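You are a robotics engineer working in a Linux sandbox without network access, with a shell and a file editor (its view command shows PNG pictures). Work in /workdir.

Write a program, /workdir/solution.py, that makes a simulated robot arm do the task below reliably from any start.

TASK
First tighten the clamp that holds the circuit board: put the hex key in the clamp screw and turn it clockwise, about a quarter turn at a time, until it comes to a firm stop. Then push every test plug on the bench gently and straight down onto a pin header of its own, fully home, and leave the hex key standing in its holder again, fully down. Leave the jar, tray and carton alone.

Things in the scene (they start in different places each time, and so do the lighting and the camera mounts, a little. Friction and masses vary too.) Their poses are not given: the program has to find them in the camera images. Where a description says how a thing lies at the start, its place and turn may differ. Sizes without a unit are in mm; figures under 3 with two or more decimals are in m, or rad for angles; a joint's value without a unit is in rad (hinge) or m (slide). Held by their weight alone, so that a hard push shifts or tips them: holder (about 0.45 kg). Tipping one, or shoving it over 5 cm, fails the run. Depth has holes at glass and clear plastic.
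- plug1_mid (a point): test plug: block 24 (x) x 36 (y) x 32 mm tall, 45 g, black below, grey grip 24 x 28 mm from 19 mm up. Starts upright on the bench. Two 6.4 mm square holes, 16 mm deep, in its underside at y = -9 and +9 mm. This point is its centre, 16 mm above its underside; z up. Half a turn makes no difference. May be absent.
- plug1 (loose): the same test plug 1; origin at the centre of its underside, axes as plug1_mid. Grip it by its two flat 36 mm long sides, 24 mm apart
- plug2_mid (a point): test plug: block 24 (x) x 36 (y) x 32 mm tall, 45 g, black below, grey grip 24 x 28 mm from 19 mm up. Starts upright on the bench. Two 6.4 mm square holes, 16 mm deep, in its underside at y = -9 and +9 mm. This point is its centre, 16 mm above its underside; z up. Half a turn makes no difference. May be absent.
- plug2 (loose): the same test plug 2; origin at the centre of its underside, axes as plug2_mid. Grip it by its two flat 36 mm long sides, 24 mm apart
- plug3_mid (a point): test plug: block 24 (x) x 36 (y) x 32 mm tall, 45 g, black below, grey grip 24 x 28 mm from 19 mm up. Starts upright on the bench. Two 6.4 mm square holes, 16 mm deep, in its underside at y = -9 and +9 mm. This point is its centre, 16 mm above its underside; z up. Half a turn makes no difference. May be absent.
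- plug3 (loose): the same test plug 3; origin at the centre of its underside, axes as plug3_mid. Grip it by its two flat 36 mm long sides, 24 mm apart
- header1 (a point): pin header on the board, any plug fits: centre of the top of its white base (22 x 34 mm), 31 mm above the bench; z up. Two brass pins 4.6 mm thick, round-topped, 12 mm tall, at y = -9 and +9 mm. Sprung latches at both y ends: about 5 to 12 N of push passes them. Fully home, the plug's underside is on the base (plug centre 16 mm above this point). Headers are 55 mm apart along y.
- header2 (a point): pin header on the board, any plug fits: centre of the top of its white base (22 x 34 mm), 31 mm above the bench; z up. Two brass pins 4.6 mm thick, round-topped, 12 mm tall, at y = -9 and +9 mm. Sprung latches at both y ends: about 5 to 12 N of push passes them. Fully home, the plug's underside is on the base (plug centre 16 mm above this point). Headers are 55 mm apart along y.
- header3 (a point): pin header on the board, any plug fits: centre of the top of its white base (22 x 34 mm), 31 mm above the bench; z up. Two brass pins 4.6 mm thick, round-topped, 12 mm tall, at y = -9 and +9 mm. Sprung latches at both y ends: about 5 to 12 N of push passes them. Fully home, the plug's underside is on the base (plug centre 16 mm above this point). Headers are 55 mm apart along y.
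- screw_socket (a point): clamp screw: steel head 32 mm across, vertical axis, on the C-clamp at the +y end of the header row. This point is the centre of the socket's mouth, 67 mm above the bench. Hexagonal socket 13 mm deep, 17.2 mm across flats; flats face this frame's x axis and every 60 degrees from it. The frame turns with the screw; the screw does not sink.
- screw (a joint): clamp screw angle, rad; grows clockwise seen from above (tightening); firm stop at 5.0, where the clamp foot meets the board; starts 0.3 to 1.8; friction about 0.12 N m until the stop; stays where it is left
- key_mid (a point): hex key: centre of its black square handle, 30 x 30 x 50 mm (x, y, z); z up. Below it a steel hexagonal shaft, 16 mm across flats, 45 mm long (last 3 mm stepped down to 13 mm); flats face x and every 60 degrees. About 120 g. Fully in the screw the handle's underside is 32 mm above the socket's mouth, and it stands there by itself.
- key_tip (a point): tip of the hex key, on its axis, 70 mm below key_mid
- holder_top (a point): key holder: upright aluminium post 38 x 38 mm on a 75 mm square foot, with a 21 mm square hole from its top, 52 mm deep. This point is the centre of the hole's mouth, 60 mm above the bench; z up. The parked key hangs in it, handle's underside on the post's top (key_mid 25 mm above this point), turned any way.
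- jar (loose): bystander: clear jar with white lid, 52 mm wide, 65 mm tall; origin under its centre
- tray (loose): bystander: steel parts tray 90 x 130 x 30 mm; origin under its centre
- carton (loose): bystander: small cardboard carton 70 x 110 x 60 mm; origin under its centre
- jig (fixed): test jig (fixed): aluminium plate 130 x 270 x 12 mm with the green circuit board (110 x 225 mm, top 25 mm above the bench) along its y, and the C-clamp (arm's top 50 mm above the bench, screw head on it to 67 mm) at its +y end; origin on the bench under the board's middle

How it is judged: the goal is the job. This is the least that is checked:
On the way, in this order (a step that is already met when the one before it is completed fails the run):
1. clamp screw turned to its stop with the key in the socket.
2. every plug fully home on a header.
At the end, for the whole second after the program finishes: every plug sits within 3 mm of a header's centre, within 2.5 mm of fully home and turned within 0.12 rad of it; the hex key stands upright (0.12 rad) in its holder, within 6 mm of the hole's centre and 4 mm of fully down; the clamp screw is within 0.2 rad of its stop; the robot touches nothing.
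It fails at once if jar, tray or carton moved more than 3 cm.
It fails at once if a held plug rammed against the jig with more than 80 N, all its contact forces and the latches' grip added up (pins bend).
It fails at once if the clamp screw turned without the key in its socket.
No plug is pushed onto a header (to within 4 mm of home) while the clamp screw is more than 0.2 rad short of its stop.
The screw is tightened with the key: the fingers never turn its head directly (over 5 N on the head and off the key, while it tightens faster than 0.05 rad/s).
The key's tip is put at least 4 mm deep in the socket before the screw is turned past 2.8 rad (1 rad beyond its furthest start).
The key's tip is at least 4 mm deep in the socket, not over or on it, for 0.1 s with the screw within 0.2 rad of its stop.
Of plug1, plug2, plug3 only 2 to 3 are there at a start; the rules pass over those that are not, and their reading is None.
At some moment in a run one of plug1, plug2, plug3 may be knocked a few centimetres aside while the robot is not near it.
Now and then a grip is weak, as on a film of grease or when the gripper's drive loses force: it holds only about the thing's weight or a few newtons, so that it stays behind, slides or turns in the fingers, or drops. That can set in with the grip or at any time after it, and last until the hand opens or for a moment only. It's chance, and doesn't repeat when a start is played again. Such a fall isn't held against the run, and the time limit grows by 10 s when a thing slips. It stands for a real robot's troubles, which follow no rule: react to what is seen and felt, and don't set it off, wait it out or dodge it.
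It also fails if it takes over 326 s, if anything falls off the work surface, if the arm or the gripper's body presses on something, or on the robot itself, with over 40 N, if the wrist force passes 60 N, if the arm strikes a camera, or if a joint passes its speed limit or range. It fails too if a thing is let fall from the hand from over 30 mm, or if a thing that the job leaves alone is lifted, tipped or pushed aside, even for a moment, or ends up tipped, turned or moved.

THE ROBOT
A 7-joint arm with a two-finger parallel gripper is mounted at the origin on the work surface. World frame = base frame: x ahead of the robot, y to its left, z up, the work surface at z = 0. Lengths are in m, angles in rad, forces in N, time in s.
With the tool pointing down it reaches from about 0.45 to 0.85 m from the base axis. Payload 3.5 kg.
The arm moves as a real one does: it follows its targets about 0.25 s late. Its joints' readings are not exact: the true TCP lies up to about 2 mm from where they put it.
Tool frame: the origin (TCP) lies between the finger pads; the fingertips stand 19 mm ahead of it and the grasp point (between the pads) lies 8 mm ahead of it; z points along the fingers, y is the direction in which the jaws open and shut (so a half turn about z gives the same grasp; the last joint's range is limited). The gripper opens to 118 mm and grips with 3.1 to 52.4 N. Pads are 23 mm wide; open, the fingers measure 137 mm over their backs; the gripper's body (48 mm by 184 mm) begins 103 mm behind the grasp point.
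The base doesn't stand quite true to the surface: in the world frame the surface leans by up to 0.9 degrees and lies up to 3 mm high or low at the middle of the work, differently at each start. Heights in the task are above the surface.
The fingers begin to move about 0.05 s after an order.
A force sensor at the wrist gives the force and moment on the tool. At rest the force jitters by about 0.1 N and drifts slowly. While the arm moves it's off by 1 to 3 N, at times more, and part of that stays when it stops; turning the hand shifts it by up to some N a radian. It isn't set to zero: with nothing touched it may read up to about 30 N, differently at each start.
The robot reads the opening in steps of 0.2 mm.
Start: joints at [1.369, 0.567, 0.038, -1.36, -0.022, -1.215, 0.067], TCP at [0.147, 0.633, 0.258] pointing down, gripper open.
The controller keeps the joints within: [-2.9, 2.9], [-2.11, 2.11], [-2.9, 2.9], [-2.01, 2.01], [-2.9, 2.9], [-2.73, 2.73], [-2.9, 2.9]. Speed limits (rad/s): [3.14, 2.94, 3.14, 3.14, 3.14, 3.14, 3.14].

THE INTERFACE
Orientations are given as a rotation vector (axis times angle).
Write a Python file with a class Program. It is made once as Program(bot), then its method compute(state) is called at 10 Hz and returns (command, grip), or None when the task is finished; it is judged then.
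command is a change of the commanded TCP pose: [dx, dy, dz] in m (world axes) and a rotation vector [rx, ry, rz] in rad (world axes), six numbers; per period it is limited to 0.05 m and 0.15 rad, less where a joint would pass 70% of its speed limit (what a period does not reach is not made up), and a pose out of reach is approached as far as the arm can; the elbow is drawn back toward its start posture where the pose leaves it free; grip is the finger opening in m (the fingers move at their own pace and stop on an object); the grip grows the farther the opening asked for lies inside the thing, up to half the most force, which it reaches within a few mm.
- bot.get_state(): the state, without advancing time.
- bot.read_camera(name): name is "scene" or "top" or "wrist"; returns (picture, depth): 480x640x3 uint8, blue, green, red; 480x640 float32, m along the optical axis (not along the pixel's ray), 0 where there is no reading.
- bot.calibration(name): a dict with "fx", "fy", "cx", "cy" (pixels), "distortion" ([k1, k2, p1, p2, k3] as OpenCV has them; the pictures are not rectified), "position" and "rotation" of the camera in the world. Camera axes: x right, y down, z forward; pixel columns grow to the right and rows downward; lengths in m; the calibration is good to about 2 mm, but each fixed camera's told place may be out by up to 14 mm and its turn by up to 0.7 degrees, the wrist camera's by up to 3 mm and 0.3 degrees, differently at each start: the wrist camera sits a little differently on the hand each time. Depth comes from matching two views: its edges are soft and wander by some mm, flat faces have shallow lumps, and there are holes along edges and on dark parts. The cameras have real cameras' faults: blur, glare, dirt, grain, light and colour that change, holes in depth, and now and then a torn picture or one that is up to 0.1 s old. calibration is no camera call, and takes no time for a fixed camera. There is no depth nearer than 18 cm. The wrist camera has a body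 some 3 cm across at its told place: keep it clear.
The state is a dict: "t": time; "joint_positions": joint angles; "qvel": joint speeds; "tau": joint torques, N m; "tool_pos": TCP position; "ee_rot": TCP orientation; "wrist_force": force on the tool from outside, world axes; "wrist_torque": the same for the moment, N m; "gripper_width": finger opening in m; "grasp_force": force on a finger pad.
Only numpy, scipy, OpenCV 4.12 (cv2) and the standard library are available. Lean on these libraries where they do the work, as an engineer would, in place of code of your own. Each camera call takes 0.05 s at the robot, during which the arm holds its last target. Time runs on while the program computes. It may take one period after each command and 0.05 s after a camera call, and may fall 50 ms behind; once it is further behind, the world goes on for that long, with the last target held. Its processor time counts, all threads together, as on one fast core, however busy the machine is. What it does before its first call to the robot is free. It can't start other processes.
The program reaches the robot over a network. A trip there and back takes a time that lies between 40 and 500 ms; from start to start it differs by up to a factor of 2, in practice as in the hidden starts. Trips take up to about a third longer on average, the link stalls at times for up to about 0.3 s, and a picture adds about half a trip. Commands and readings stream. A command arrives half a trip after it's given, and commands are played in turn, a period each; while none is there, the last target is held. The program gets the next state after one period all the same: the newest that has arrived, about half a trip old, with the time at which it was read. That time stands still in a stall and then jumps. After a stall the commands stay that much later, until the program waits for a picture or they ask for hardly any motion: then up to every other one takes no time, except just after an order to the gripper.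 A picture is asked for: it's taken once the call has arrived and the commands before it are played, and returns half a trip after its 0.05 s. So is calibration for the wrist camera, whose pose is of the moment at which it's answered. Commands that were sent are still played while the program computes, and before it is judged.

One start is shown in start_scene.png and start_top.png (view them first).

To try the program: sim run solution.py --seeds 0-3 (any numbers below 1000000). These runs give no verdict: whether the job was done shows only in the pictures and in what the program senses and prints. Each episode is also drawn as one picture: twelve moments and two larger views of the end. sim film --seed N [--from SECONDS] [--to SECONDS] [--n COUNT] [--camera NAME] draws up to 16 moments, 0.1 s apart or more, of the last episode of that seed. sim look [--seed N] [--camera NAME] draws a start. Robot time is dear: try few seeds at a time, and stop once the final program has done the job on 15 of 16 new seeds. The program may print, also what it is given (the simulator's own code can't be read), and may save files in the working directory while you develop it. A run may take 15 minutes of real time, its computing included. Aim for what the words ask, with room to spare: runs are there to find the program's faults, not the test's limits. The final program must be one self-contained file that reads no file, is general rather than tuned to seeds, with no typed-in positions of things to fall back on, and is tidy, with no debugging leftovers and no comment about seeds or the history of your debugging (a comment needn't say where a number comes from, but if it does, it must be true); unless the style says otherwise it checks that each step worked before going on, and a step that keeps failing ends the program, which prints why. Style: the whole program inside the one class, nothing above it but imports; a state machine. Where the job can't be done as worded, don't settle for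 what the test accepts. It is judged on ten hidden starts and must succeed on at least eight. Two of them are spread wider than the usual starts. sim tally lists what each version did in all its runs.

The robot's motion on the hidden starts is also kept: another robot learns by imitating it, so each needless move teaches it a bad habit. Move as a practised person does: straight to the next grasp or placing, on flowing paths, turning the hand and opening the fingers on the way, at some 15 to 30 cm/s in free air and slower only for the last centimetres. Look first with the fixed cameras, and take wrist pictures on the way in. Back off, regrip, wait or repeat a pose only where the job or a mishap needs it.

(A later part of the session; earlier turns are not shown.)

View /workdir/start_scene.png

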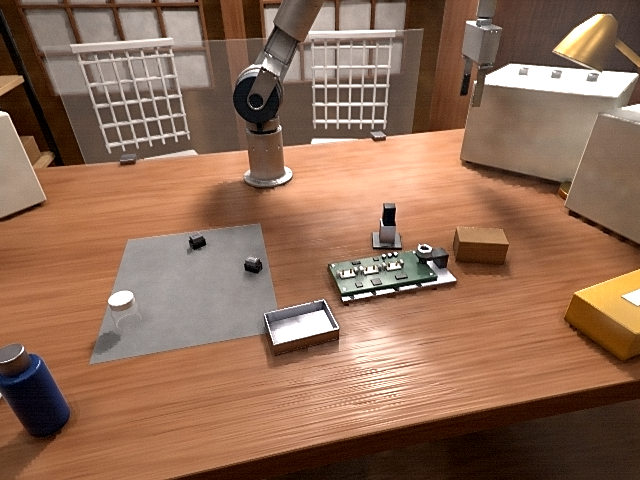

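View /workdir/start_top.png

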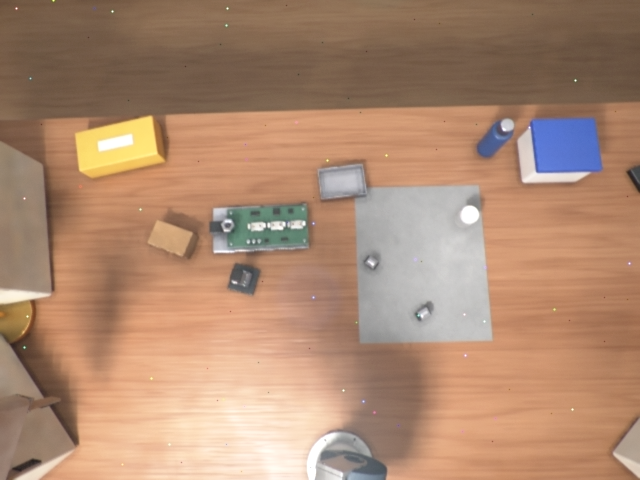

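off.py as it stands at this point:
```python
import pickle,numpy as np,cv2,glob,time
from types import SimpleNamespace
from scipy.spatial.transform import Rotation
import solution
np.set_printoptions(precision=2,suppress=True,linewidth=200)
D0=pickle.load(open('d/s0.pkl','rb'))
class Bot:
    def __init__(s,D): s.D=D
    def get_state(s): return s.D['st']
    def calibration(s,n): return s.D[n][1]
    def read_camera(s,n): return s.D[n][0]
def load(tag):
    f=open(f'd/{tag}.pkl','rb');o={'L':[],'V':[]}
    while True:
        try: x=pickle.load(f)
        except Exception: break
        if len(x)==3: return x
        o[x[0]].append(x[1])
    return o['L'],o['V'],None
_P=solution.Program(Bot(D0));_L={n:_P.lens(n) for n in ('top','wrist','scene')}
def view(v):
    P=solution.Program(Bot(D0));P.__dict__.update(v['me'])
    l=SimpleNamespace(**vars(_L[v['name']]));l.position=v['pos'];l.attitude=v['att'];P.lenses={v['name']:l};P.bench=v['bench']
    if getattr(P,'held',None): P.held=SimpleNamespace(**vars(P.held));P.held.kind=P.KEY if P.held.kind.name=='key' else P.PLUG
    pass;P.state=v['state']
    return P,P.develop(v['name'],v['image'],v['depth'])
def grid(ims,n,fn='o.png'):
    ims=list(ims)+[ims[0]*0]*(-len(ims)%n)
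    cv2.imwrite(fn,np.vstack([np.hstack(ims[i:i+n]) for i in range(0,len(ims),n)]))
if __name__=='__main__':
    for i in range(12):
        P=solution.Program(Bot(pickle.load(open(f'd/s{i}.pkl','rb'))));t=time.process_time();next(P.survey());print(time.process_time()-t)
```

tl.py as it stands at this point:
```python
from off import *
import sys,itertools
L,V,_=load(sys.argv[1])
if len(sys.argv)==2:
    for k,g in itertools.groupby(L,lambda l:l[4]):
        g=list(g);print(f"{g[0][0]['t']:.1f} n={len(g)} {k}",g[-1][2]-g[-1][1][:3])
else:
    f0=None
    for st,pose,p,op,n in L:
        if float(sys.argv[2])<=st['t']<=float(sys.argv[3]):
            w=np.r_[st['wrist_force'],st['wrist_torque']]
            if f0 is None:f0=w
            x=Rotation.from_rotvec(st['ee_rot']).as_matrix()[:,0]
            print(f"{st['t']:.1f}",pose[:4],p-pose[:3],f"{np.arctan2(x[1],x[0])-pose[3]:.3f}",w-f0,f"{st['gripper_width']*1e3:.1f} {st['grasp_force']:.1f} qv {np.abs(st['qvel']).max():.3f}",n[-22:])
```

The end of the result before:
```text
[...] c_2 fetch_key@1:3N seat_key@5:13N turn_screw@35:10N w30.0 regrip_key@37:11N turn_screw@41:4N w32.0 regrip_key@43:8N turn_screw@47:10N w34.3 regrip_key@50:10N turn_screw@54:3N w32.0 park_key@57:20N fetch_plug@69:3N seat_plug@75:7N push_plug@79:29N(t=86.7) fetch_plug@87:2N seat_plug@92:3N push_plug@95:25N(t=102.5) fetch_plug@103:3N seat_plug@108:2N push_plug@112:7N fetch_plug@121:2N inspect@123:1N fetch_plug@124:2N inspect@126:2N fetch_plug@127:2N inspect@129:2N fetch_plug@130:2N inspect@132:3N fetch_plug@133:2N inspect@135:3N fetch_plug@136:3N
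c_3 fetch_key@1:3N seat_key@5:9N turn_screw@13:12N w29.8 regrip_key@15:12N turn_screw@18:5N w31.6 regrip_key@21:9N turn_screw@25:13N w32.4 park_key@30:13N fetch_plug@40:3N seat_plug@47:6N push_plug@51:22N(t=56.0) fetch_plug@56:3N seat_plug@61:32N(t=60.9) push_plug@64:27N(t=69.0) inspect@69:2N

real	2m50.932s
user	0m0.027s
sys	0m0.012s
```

```bash
cd /workdir; cat > t2.py <<'E'
from off import *
import sys,io,contextlib
def ortho(P,v,z,c,yaw,L=24,res=.1):
    u,w=np.meshgrid(np.arange(-L,L,res),np.arange(-L,L,res))
    xy=c+P.rotated(np.c_[-w.ravel(),-u.ravel()],yaw)
    pts=np.c_[xy,z+0*xy[:,0]]
    im=cv2.remap(v.image,P.project(v,pts).reshape(u.shape+(2,)).astype(np.float32),None,2)
    im=np.clip(im,0,255);im=im/np.percentile(im,99.5)
    return (255*np.clip(im,0,1)**.7).astype(np.uint8)
def poly(im,p,col=(0,0,255),L=24,res=.1): cv2.polylines(im,[np.round(np.c_[L-p[:,1],L-p[:,0]]/res).astype(np.int32)],True,col)
A=[];B=[];C=[]
for tag in sys.argv[1:]:
  L,V,_=load(tag)
  x=[x for x in V if 'seat_key' in x['where']][0]
  P,v=view(x);P.measure_held(v);s=P.find_screw(v,P.on_jig(105));f,_=P.measure_shaft(v);y=P.pose[3]
  print(tag,'look yaw',y,'screw',s.xy,s.yaw,'final',P.nearest(s.yaw-f,np.pi/3,y),v.plane*[1e3,1e3,1])
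  im=ortho(P,v,s.floor+67,s.xy,y);poly(im,P.rotated(P.hexagon(32),s.yaw-y));poly(im,P.rotated(P.hexagon(17.2),s.yaw-y));A.append(im)
  o,a=P.held_frame(v);im=ortho(P,v,o[2]+3,o[:2],y,12,.05);poly(im,P.rotated(P.hexagon(16),f),L=12,res=.05);B.append(im)
  x=[x for x in V if 'seat_plug' in x['where']][-1]
  P,v=view(x);free=[i for i in range(3) if i not in P.seated];i=free[min(len(P.plugs),len(free)-1)];h=P.find_header(v,P.on_jig(P.HEADERS_ALONG[i]),i)
  im=ortho(P,v,h.floor+31,h.xy,P.jig.yaw);poly(im,P.box(34,22));C.append(im)
grid(A+B+C,len(A))
E
python3 t2.py c_1 c_3 c_0 c_2 | grep -E "look yaw|refine"; python3 tl.py c_2 11 22 | awk 'NR%3==0' | cut -c1-140;python3 tl.py c_3 59.6 62 | cut -c1-140
```

View /workdir/o.png

```text
refine 18 [ 0.34  0.03 -0.04] 0.8333333333333334
c_1 look yaw 1.0518608605932656 screw [593.63 149.2 ] 0.32896844618293064 final 0.8525672217812295 [ 0.24 -0.32  8.54]
refine 10 [ 0.52 -0.84 -0.01] 1.0
refine 18 [ 0.11 -0.2   0.03] 0.8333333333333334
c_3 look yaw 1.1138119456585136 screw [617.52 196.96] 0.2384732658960021 final 0.762072041494301 [-0.62 -0.13 -2.75]
refine 10 [ 0.15 -0.69  0.03] 0.7
refine 18 [ 0.38 -0.13 -0.06] 0.5555555555555556
c_0 look yaw 1.0209639437734106 screw [629.86 136.88] 0.8377580409572782 final 1.3613568165555772 [-0.65 -1.62 -8.87]
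refine 10 [-0.11 -0.03 -0.01] 0.7
refine 18 [-0.43  0.06 -0.02] 0.6666666666666666
c_2 look yaw 1.125270474968362 screw [556.38 187.03] 0.8160258503477423 final 1.3396246259460411 [-1.41  2.66 11.26]
refine 10 [ 0.16  0.29 -0.  ] 0.2
11.3 [556.33 186.95 162.69   1.34] [1.32 0.67 2.15] 0.001 [-0.13 -0.21  0.01  0.    0.01  0.01] 30.0 25.9 qv 0.006 seat_key/press
11.6 [556.33 186.95 161.9    1.34] [0.32 0.34 2.  ] 0.000 [-0.03 -0.29 -0.56 -0.01 -0.    0.02] 30.0 25.9 qv 0.004 seat_key/press
11.9 [556.33 186.95 161.8    1.34] [0.27 0.27 1.41] -0.000 [ 0.04 -0.47 -0.16  0.01 -0.02  0.01] 30.0 25.9 qv 0.005 seat_key/press
12.2 [556.33 186.95 161.8    1.34] [0.15 0.22 0.82] -0.000 [ 0.28 -0.15 -0.21  0.   -0.01  0.02] 30.0 25.9 qv 0.002 seat_key/press
12.5 [556.33 186.95 161.5    1.34] [0.12 0.23 1.05] -0.000 [ 0.36 -0.18 -0.25 -0.01 -0.01  0.01] 30.0 25.9 qv 0.001 seat_key/press
12.8 [556.33 186.95 160.5    1.34] [0.09 0.2  1.99] -0.000 [ 0.34 -0.16 -0.23  0.   -0.01  0.02] 30.0 25.9 qv 0.001 seat_key/press
13.1 [556.33 186.95 160.17   1.34] [0.44 0.35 2.  ] -0.000 [ 0.23 -0.16 -0.32  0.   -0.01  0.01] 30.0 25.9 qv 0.004 seat_key/press
13.4 [556.33 186.95 159.09   1.34] [0.02 0.14 2.  ] -0.000 [ 0.08 -0.02  0.05 -0.01 -0.01  0.01] 30.0 25.9 qv 0.002 seat_key/press
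13.7 [556.33 186.95 158.59   1.34] [0.39 0.25 2.  ] 0.000 [-0.01  0.19 -0.06 -0.   -0.01  0.01] 30.0 25.9 qv 0.008 seat_key/press
14.0 [556.33 186.95 157.61   1.34] [-0.12  0.3   2.  ] -0.000 [ 0.25  0.02 -0.07 -0.   -0.01  0.01] 30.0 25.9 qv 0.004 seat_key/press
14.3 [556.33 186.95 157.05   1.34] [0.3  0.36 2.  ] -0.000 [-0.03 -0.23  1.34 -0.03  0.06  0.01] 30.0 25.9 qv 0.003 seat_key/press
14.6 [556.33 186.95 160.92   1.34] [ 0.32  0.18 -2.12] -0.000 [-0.54 -0.28  7.91  0.01  0.22  0.01] 30.0 25.9 qv 0.003 seat_key/glide
14.9 [556.33 186.95 164.8    1.34] [ 0.34  0.17 -6.03] -0.000 [-0.74 -0.35  8.66  0.01  0.27  0.02] 30.0 25.9 qv 0.000 seat_key/settle
15.2 [556.33 186.95 164.8    1.34] [ 0.02  0.04 -5.98] -0.000 [ 2.43  0.47  6.98  0.22 -0.62 -0.01] 30.0 25.9 qv 0.012 seat_key/settle
15.5 [556.33 186.95 164.8    1.34] [-1.61 -0.62 -4.31] -0.000 [ 2.35 -0.72 -0.53 -0.19 -0.79  0.01] 30.0 26.0 qv 0.045 seat_key/settle
15.8 [557.23 186.95 164.8    1.34] [-1.58 -0.14 -0.23] -0.000 [-0.07 -0.44 -0.25  0.   -0.    0.01] 30.0 25.9 qv 0.009 seat_key/glide
16.1 [557.23 186.95 163.4    1.34] [-0.6   0.24  2.14] -0.000 [-0.3  -0.36 -0.2  -0.   -0.    0.01] 30.0 25.9 qv 0.009 seat_key/press
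16.4 [557.23 186.95 163.4    1.34] [-0.18  0.4   2.42] -0.000 [-0.32 -0.36 -0.38  0.01 -0.    0.  ] 30.0 25.9 qv 0.001 seat_key/press
16.7 [557.23 186.95 163.21   1.34] [-0.2   0.45  2.6 ] 0.000 [-0.28 -0.43 -0.35 -0.    0.    0.01] 30.0 25.9 qv 0.001 seat_key/press
17.0 [557.23 186.95 162.48   1.34] [-0.31  0.37  2.6 ] 0.000 [-0.19 -0.57 -0.31  0.01  0.    0.01] 30.0 25.9 qv 0.012 seat_key/press
17.3 [557.23 186.95 162.12   1.34] [0.32 0.6  2.  ] 0.000 [-0.16 -0.58 -0.18 -0.01 -0.01  0.01] 30.0 25.9 qv 0.009 seat_key/press
17.6 [557.23 186.95 161.8    1.34] [0.73 0.78 1.8 ] 0.000 [ 0.28 -0.08 -0.1  -0.    0.    0.  ] 30.0 25.9 qv 0.004 seat_key/press
17.9 [557.23 186.95 161.65   1.34] [1.   0.91 1.68] 0.000 [ 0.   -0.19 -0.29  0.   -0.01  0.02] 30.0 25.9 qv 0.002 seat_key/press
18.2 [557.23 186.95 161.2    1.34] [1.08 0.92 2.01] 0.000 [ 0.18 -0.35 -0.13  0.   -0.01  0.02] 30.0 25.9 qv 0.001 seat_key/press
18.5 [557.23 186.95 161.2    1.34] [-0.03  0.48  1.11] 0.000 [ 0.15 -0.15 -0.25 -0.   -0.01  0.  ] 30.0 25.9 qv 0.002 seat_key/line_up
18.8 [557.23 186.95 161.2    1.34] [0.1 0.5 0.8] 0.000 [ 0.08 -0.5  -0.31 -0.   -0.01  0.  ] 30.0 25.9 qv 0.000 seat_key/line_up
19.1 [557.23 186.95 161.2    1.34] [0.09 0.51 0.79] 0.000 [-0.04 -0.34 -0.21 -0.01 -0.02  0.  ] 30.0 25.9 qv 0.001 seat_key/line_up
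19.4 [557.23 186.95 160.5    1.34] [0.19 0.11 1.47] -0.000 [-0.   -0.53 -0.1  -0.03  0.   -0.  ] 30.0 25.9 qv 0.005 seat_key/press
19.7 [557.23 186.95 159.94   1.34] [ 0.27 -0.09  2.01] -0.001 [ 0.06 -0.33 -0.14 -0.01  0.01  0.02] 30.0 25.9 qv 0.001 seat_key/press
20.0 [557.23 186.95 158.66   1.34] [ 0.01 -0.19  2.  ] -0.001 [-0.05 -0.12 -0.11  0.01 -0.01  0.  ] 30.0 25.9 qv 0.005 seat_key/press
20.3 [557.23 186.95 158.47   1.34] [ 0.42 -0.05  2.15] -0.001 [ 0.06 -0.16  0.02  0.   -0.01 -0.  ] 30.0 25.9 qv 0.007 seat_key/press
20.6 [557.23 186.95 157.24   1.34] [ 0.08 -0.21  2.  ] -0.001 [ 0.27 -0.21 -0.01  0.01 -0.01  0.02] 30.0 25.9 qv 0.003 seat_key/press
20.9 [557.23 186.95 156.66   1.34] [ 0.37 -0.07  2.3 ] -0.001 [-0.4  -0.51  3.42 -0.07  0.16  0.01] 30.0 25.9 qv 0.002 seat_key/press
21.2 [557.23 186.95 160.66   1.34] [ 0.53 -0.05 -1.95] -0.001 [-2.07 -0.87  9.2  -0.2   0.54  0.01] 30.0 25.9 qv 0.002 seat_key/glide
21.5 [557.23 186.95 164.8    1.34] [ 0.5  -0.08 -6.23] -0.001 [-1.77 -1.22 12.95 -0.2   0.49  0.02] 30.0 25.9 qv 0.001 seat_key/glide
21.8 [557.23 186.95 164.8    1.34] [ 0.24 -0.2  -6.12] -0.001 [ 1.9   0.01  8.27  0.09 -0.58 -0.  ] 30.0 26.0 qv 0.008 seat_key/settle
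59.7 [ 503.58 -338.02   26.56    0.67] [-5.52 -4.44 43.82] -0.036 [0. 0. 0. 0. 0. 0.] 40.0 0.0 qv 0.251 fetch_plug/pick/glide
59.8 [ 503.58 -338.02   26.04    0.67] [-2.87 -2.07 29.32] -0.018 [-0.12  0.61 -0.03  0.   -0.    0.01] 40.0 0.0 qv 0.228 fetch_plug/pick/gl
59.9 [ 503.58 -338.02   26.04    0.67] [-1.25 -0.53 17.33] -0.008 [-0.57  1.    0.12  0.    0.01 -0.01] 40.0 0.0 qv 0.176 fetch_plug/pick/se
60.0 [ 503.58 -338.02   26.04    0.67] [-0.33  0.36 10.09] -0.003 [-0.17  1.05 -0.29 -0.01  0.02 -0.  ] 40.0 0.0 qv 0.125 fetch_plug/pick/se
60.1 [ 503.58 -338.02   26.04    0.67] [0.26 0.84 4.86] -0.000 [-1.19  1.84  0.    0.    0.01 -0.  ] 40.0 0.0 qv 0.072 fetch_plug/pick/settl
60.2 [ 503.58 -338.02   26.04    0.67] [0.29 0.58 2.74] 0.001 [-0.95  1.32  0.61 -0.01  0.01 -0.01] 40.0 0.0 qv 0.043 fetch_plug/pick/close
60.3 [ 503.58 -338.02   26.04    0.67] [0.3  0.3  1.42] 0.002 [-0.92  0.98  0.4   0.    0.02  0.  ] 40.0 0.0 qv 0.020 fetch_plug/pick/close
60.4 [ 503.58 -338.02   26.04    0.67] [0.28 0.16 0.89] 0.002 [-0.99  1.01  0.69 -0.    0.02 -0.01] 40.0 0.0 qv 0.017 fetch_plug/pick/close
60.5 [ 503.58 -338.02   26.04    0.67] [0.27 0.13 0.54] 0.001 [-0.7   1.23  0.79 -0.02  0.02 -0.  ] 29.1 0.0 qv 0.017 fetch_plug/pick/close
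60.6 [ 503.58 -338.02   31.71    0.67] [ 0.23  0.1  -5.23] 0.001 [-1.8   2.92  8.69  0.43  0.32  0.02] 23.8 26.2 qv 0.014 lug/carry/travel/g
60.7 [ 506.65 -331.84   39.69    0.69] [ -2.83  -6.11 -13.22] -0.012 [-3.43  4.92 16.67  0.89  0.67  0.03] 23.8 26.2 qv 0.012 lug/carry/trav
60.8 [ 513.58 -317.16   48.79    0.72] [ -9.71 -20.76 -22.35] -0.043 [-5.04  6.62 24.12  1.32  1.01  0.03] 23.8 26.2 qv 0.012 lug/carry/trav
60.9 [ 523.64 -293.76   53.33    0.77] [-19.77 -44.2  -26.9 ] -0.092 [-6.94  8.78 30.71  1.81  1.39  0.03] 23.8 26.2 qv 0.011 lug/carry/trav
61.0 [ 533.46 -267.78   56.66    0.82] [-29.39 -70.17 -30.07] -0.144 [-1.8   1.26 -0.44  0.    0.09 -0.01] 23.8 26.2 qv 0.022 lug/carry/trav
61.1 [ 542.01 -241.51   60.      0.87] [-37.85 -95.02 -30.44] -0.194 [-1.2  -0.06 -0.23 -0.06  0.06 -0.02] 23.8 26.2 qv 0.135 lug/carry/trav
61.2 [ 549.28 -215.04   63.34    0.93] [ -41.58 -113.24  -24.92] -0.230 [-0.71  0.12  0.62 -0.09  0.07 -0.01] 23.8 26.2 qv 0.201 lug/carry/t
61.3 [ 555.26 -188.4    66.68    0.98] [ -39.   -123.17  -20.1 ] -0.248 [-0.14  1.32 -1.39 -0.05  0.03 -0.  ] 23.8 26.2 qv 0.319 lug/carry/t
61.4 [ 559.97 -161.68   70.01    1.03] [ -34.6  -129.32  -18.18] -0.259 [-1.95  0.9   0.46 -0.03  0.03 -0.01] 23.8 26.2 qv 0.364 lug/carry/t
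61.5 [ 563.4  -134.92   73.35    1.08] [ -28.08 -129.62  -17.11] -0.259 [ 1.31  0.6   0.03 -0.03  0.04 -0.  ] 23.8 26.2 qv 0.383 lug/carry/t
61.6 [ 565.56 -108.19   76.69    1.14] [ -22.75 -132.94  -17.17] -0.265 [ 0.42  1.03  1.65 -0.03  0.04  0.01] 23.8 26.2 qv 0.391 lug/carry/t
61.7 [566.46 -81.55  80.02   1.19] [ -15.93 -131.29  -16.72] -0.261 [-0.81  1.62 -0.64 -0.04  0.04 -0.  ] 23.8 26.2 qv 0.397 lug/carry/trave
61.8 [566.11 -55.05  83.36   1.24] [  -9.71 -131.28  -16.67] -0.262 [-1.69  1.78 -1.17 -0.04  0.06 -0.01] 23.8 26.2 qv 0.399 lug/carry/trave
61.9 [564.9  -33.34  86.11   1.29] [  -4.23 -128.47  -16.35] -0.257 [ 0.4   2.87  2.05 -0.05  0.06 -0.01] 23.8 26.2 qv 0.400 lug/carry/trave
62.0 [563.78 -20.49  87.76   1.31] [   0.34 -114.6   -14.61] -0.230 [-0.71  1.81 -0.95 -0.05  0.07 -0.01] 23.8 26.2 qv 0.401 lug/carry/trave
```

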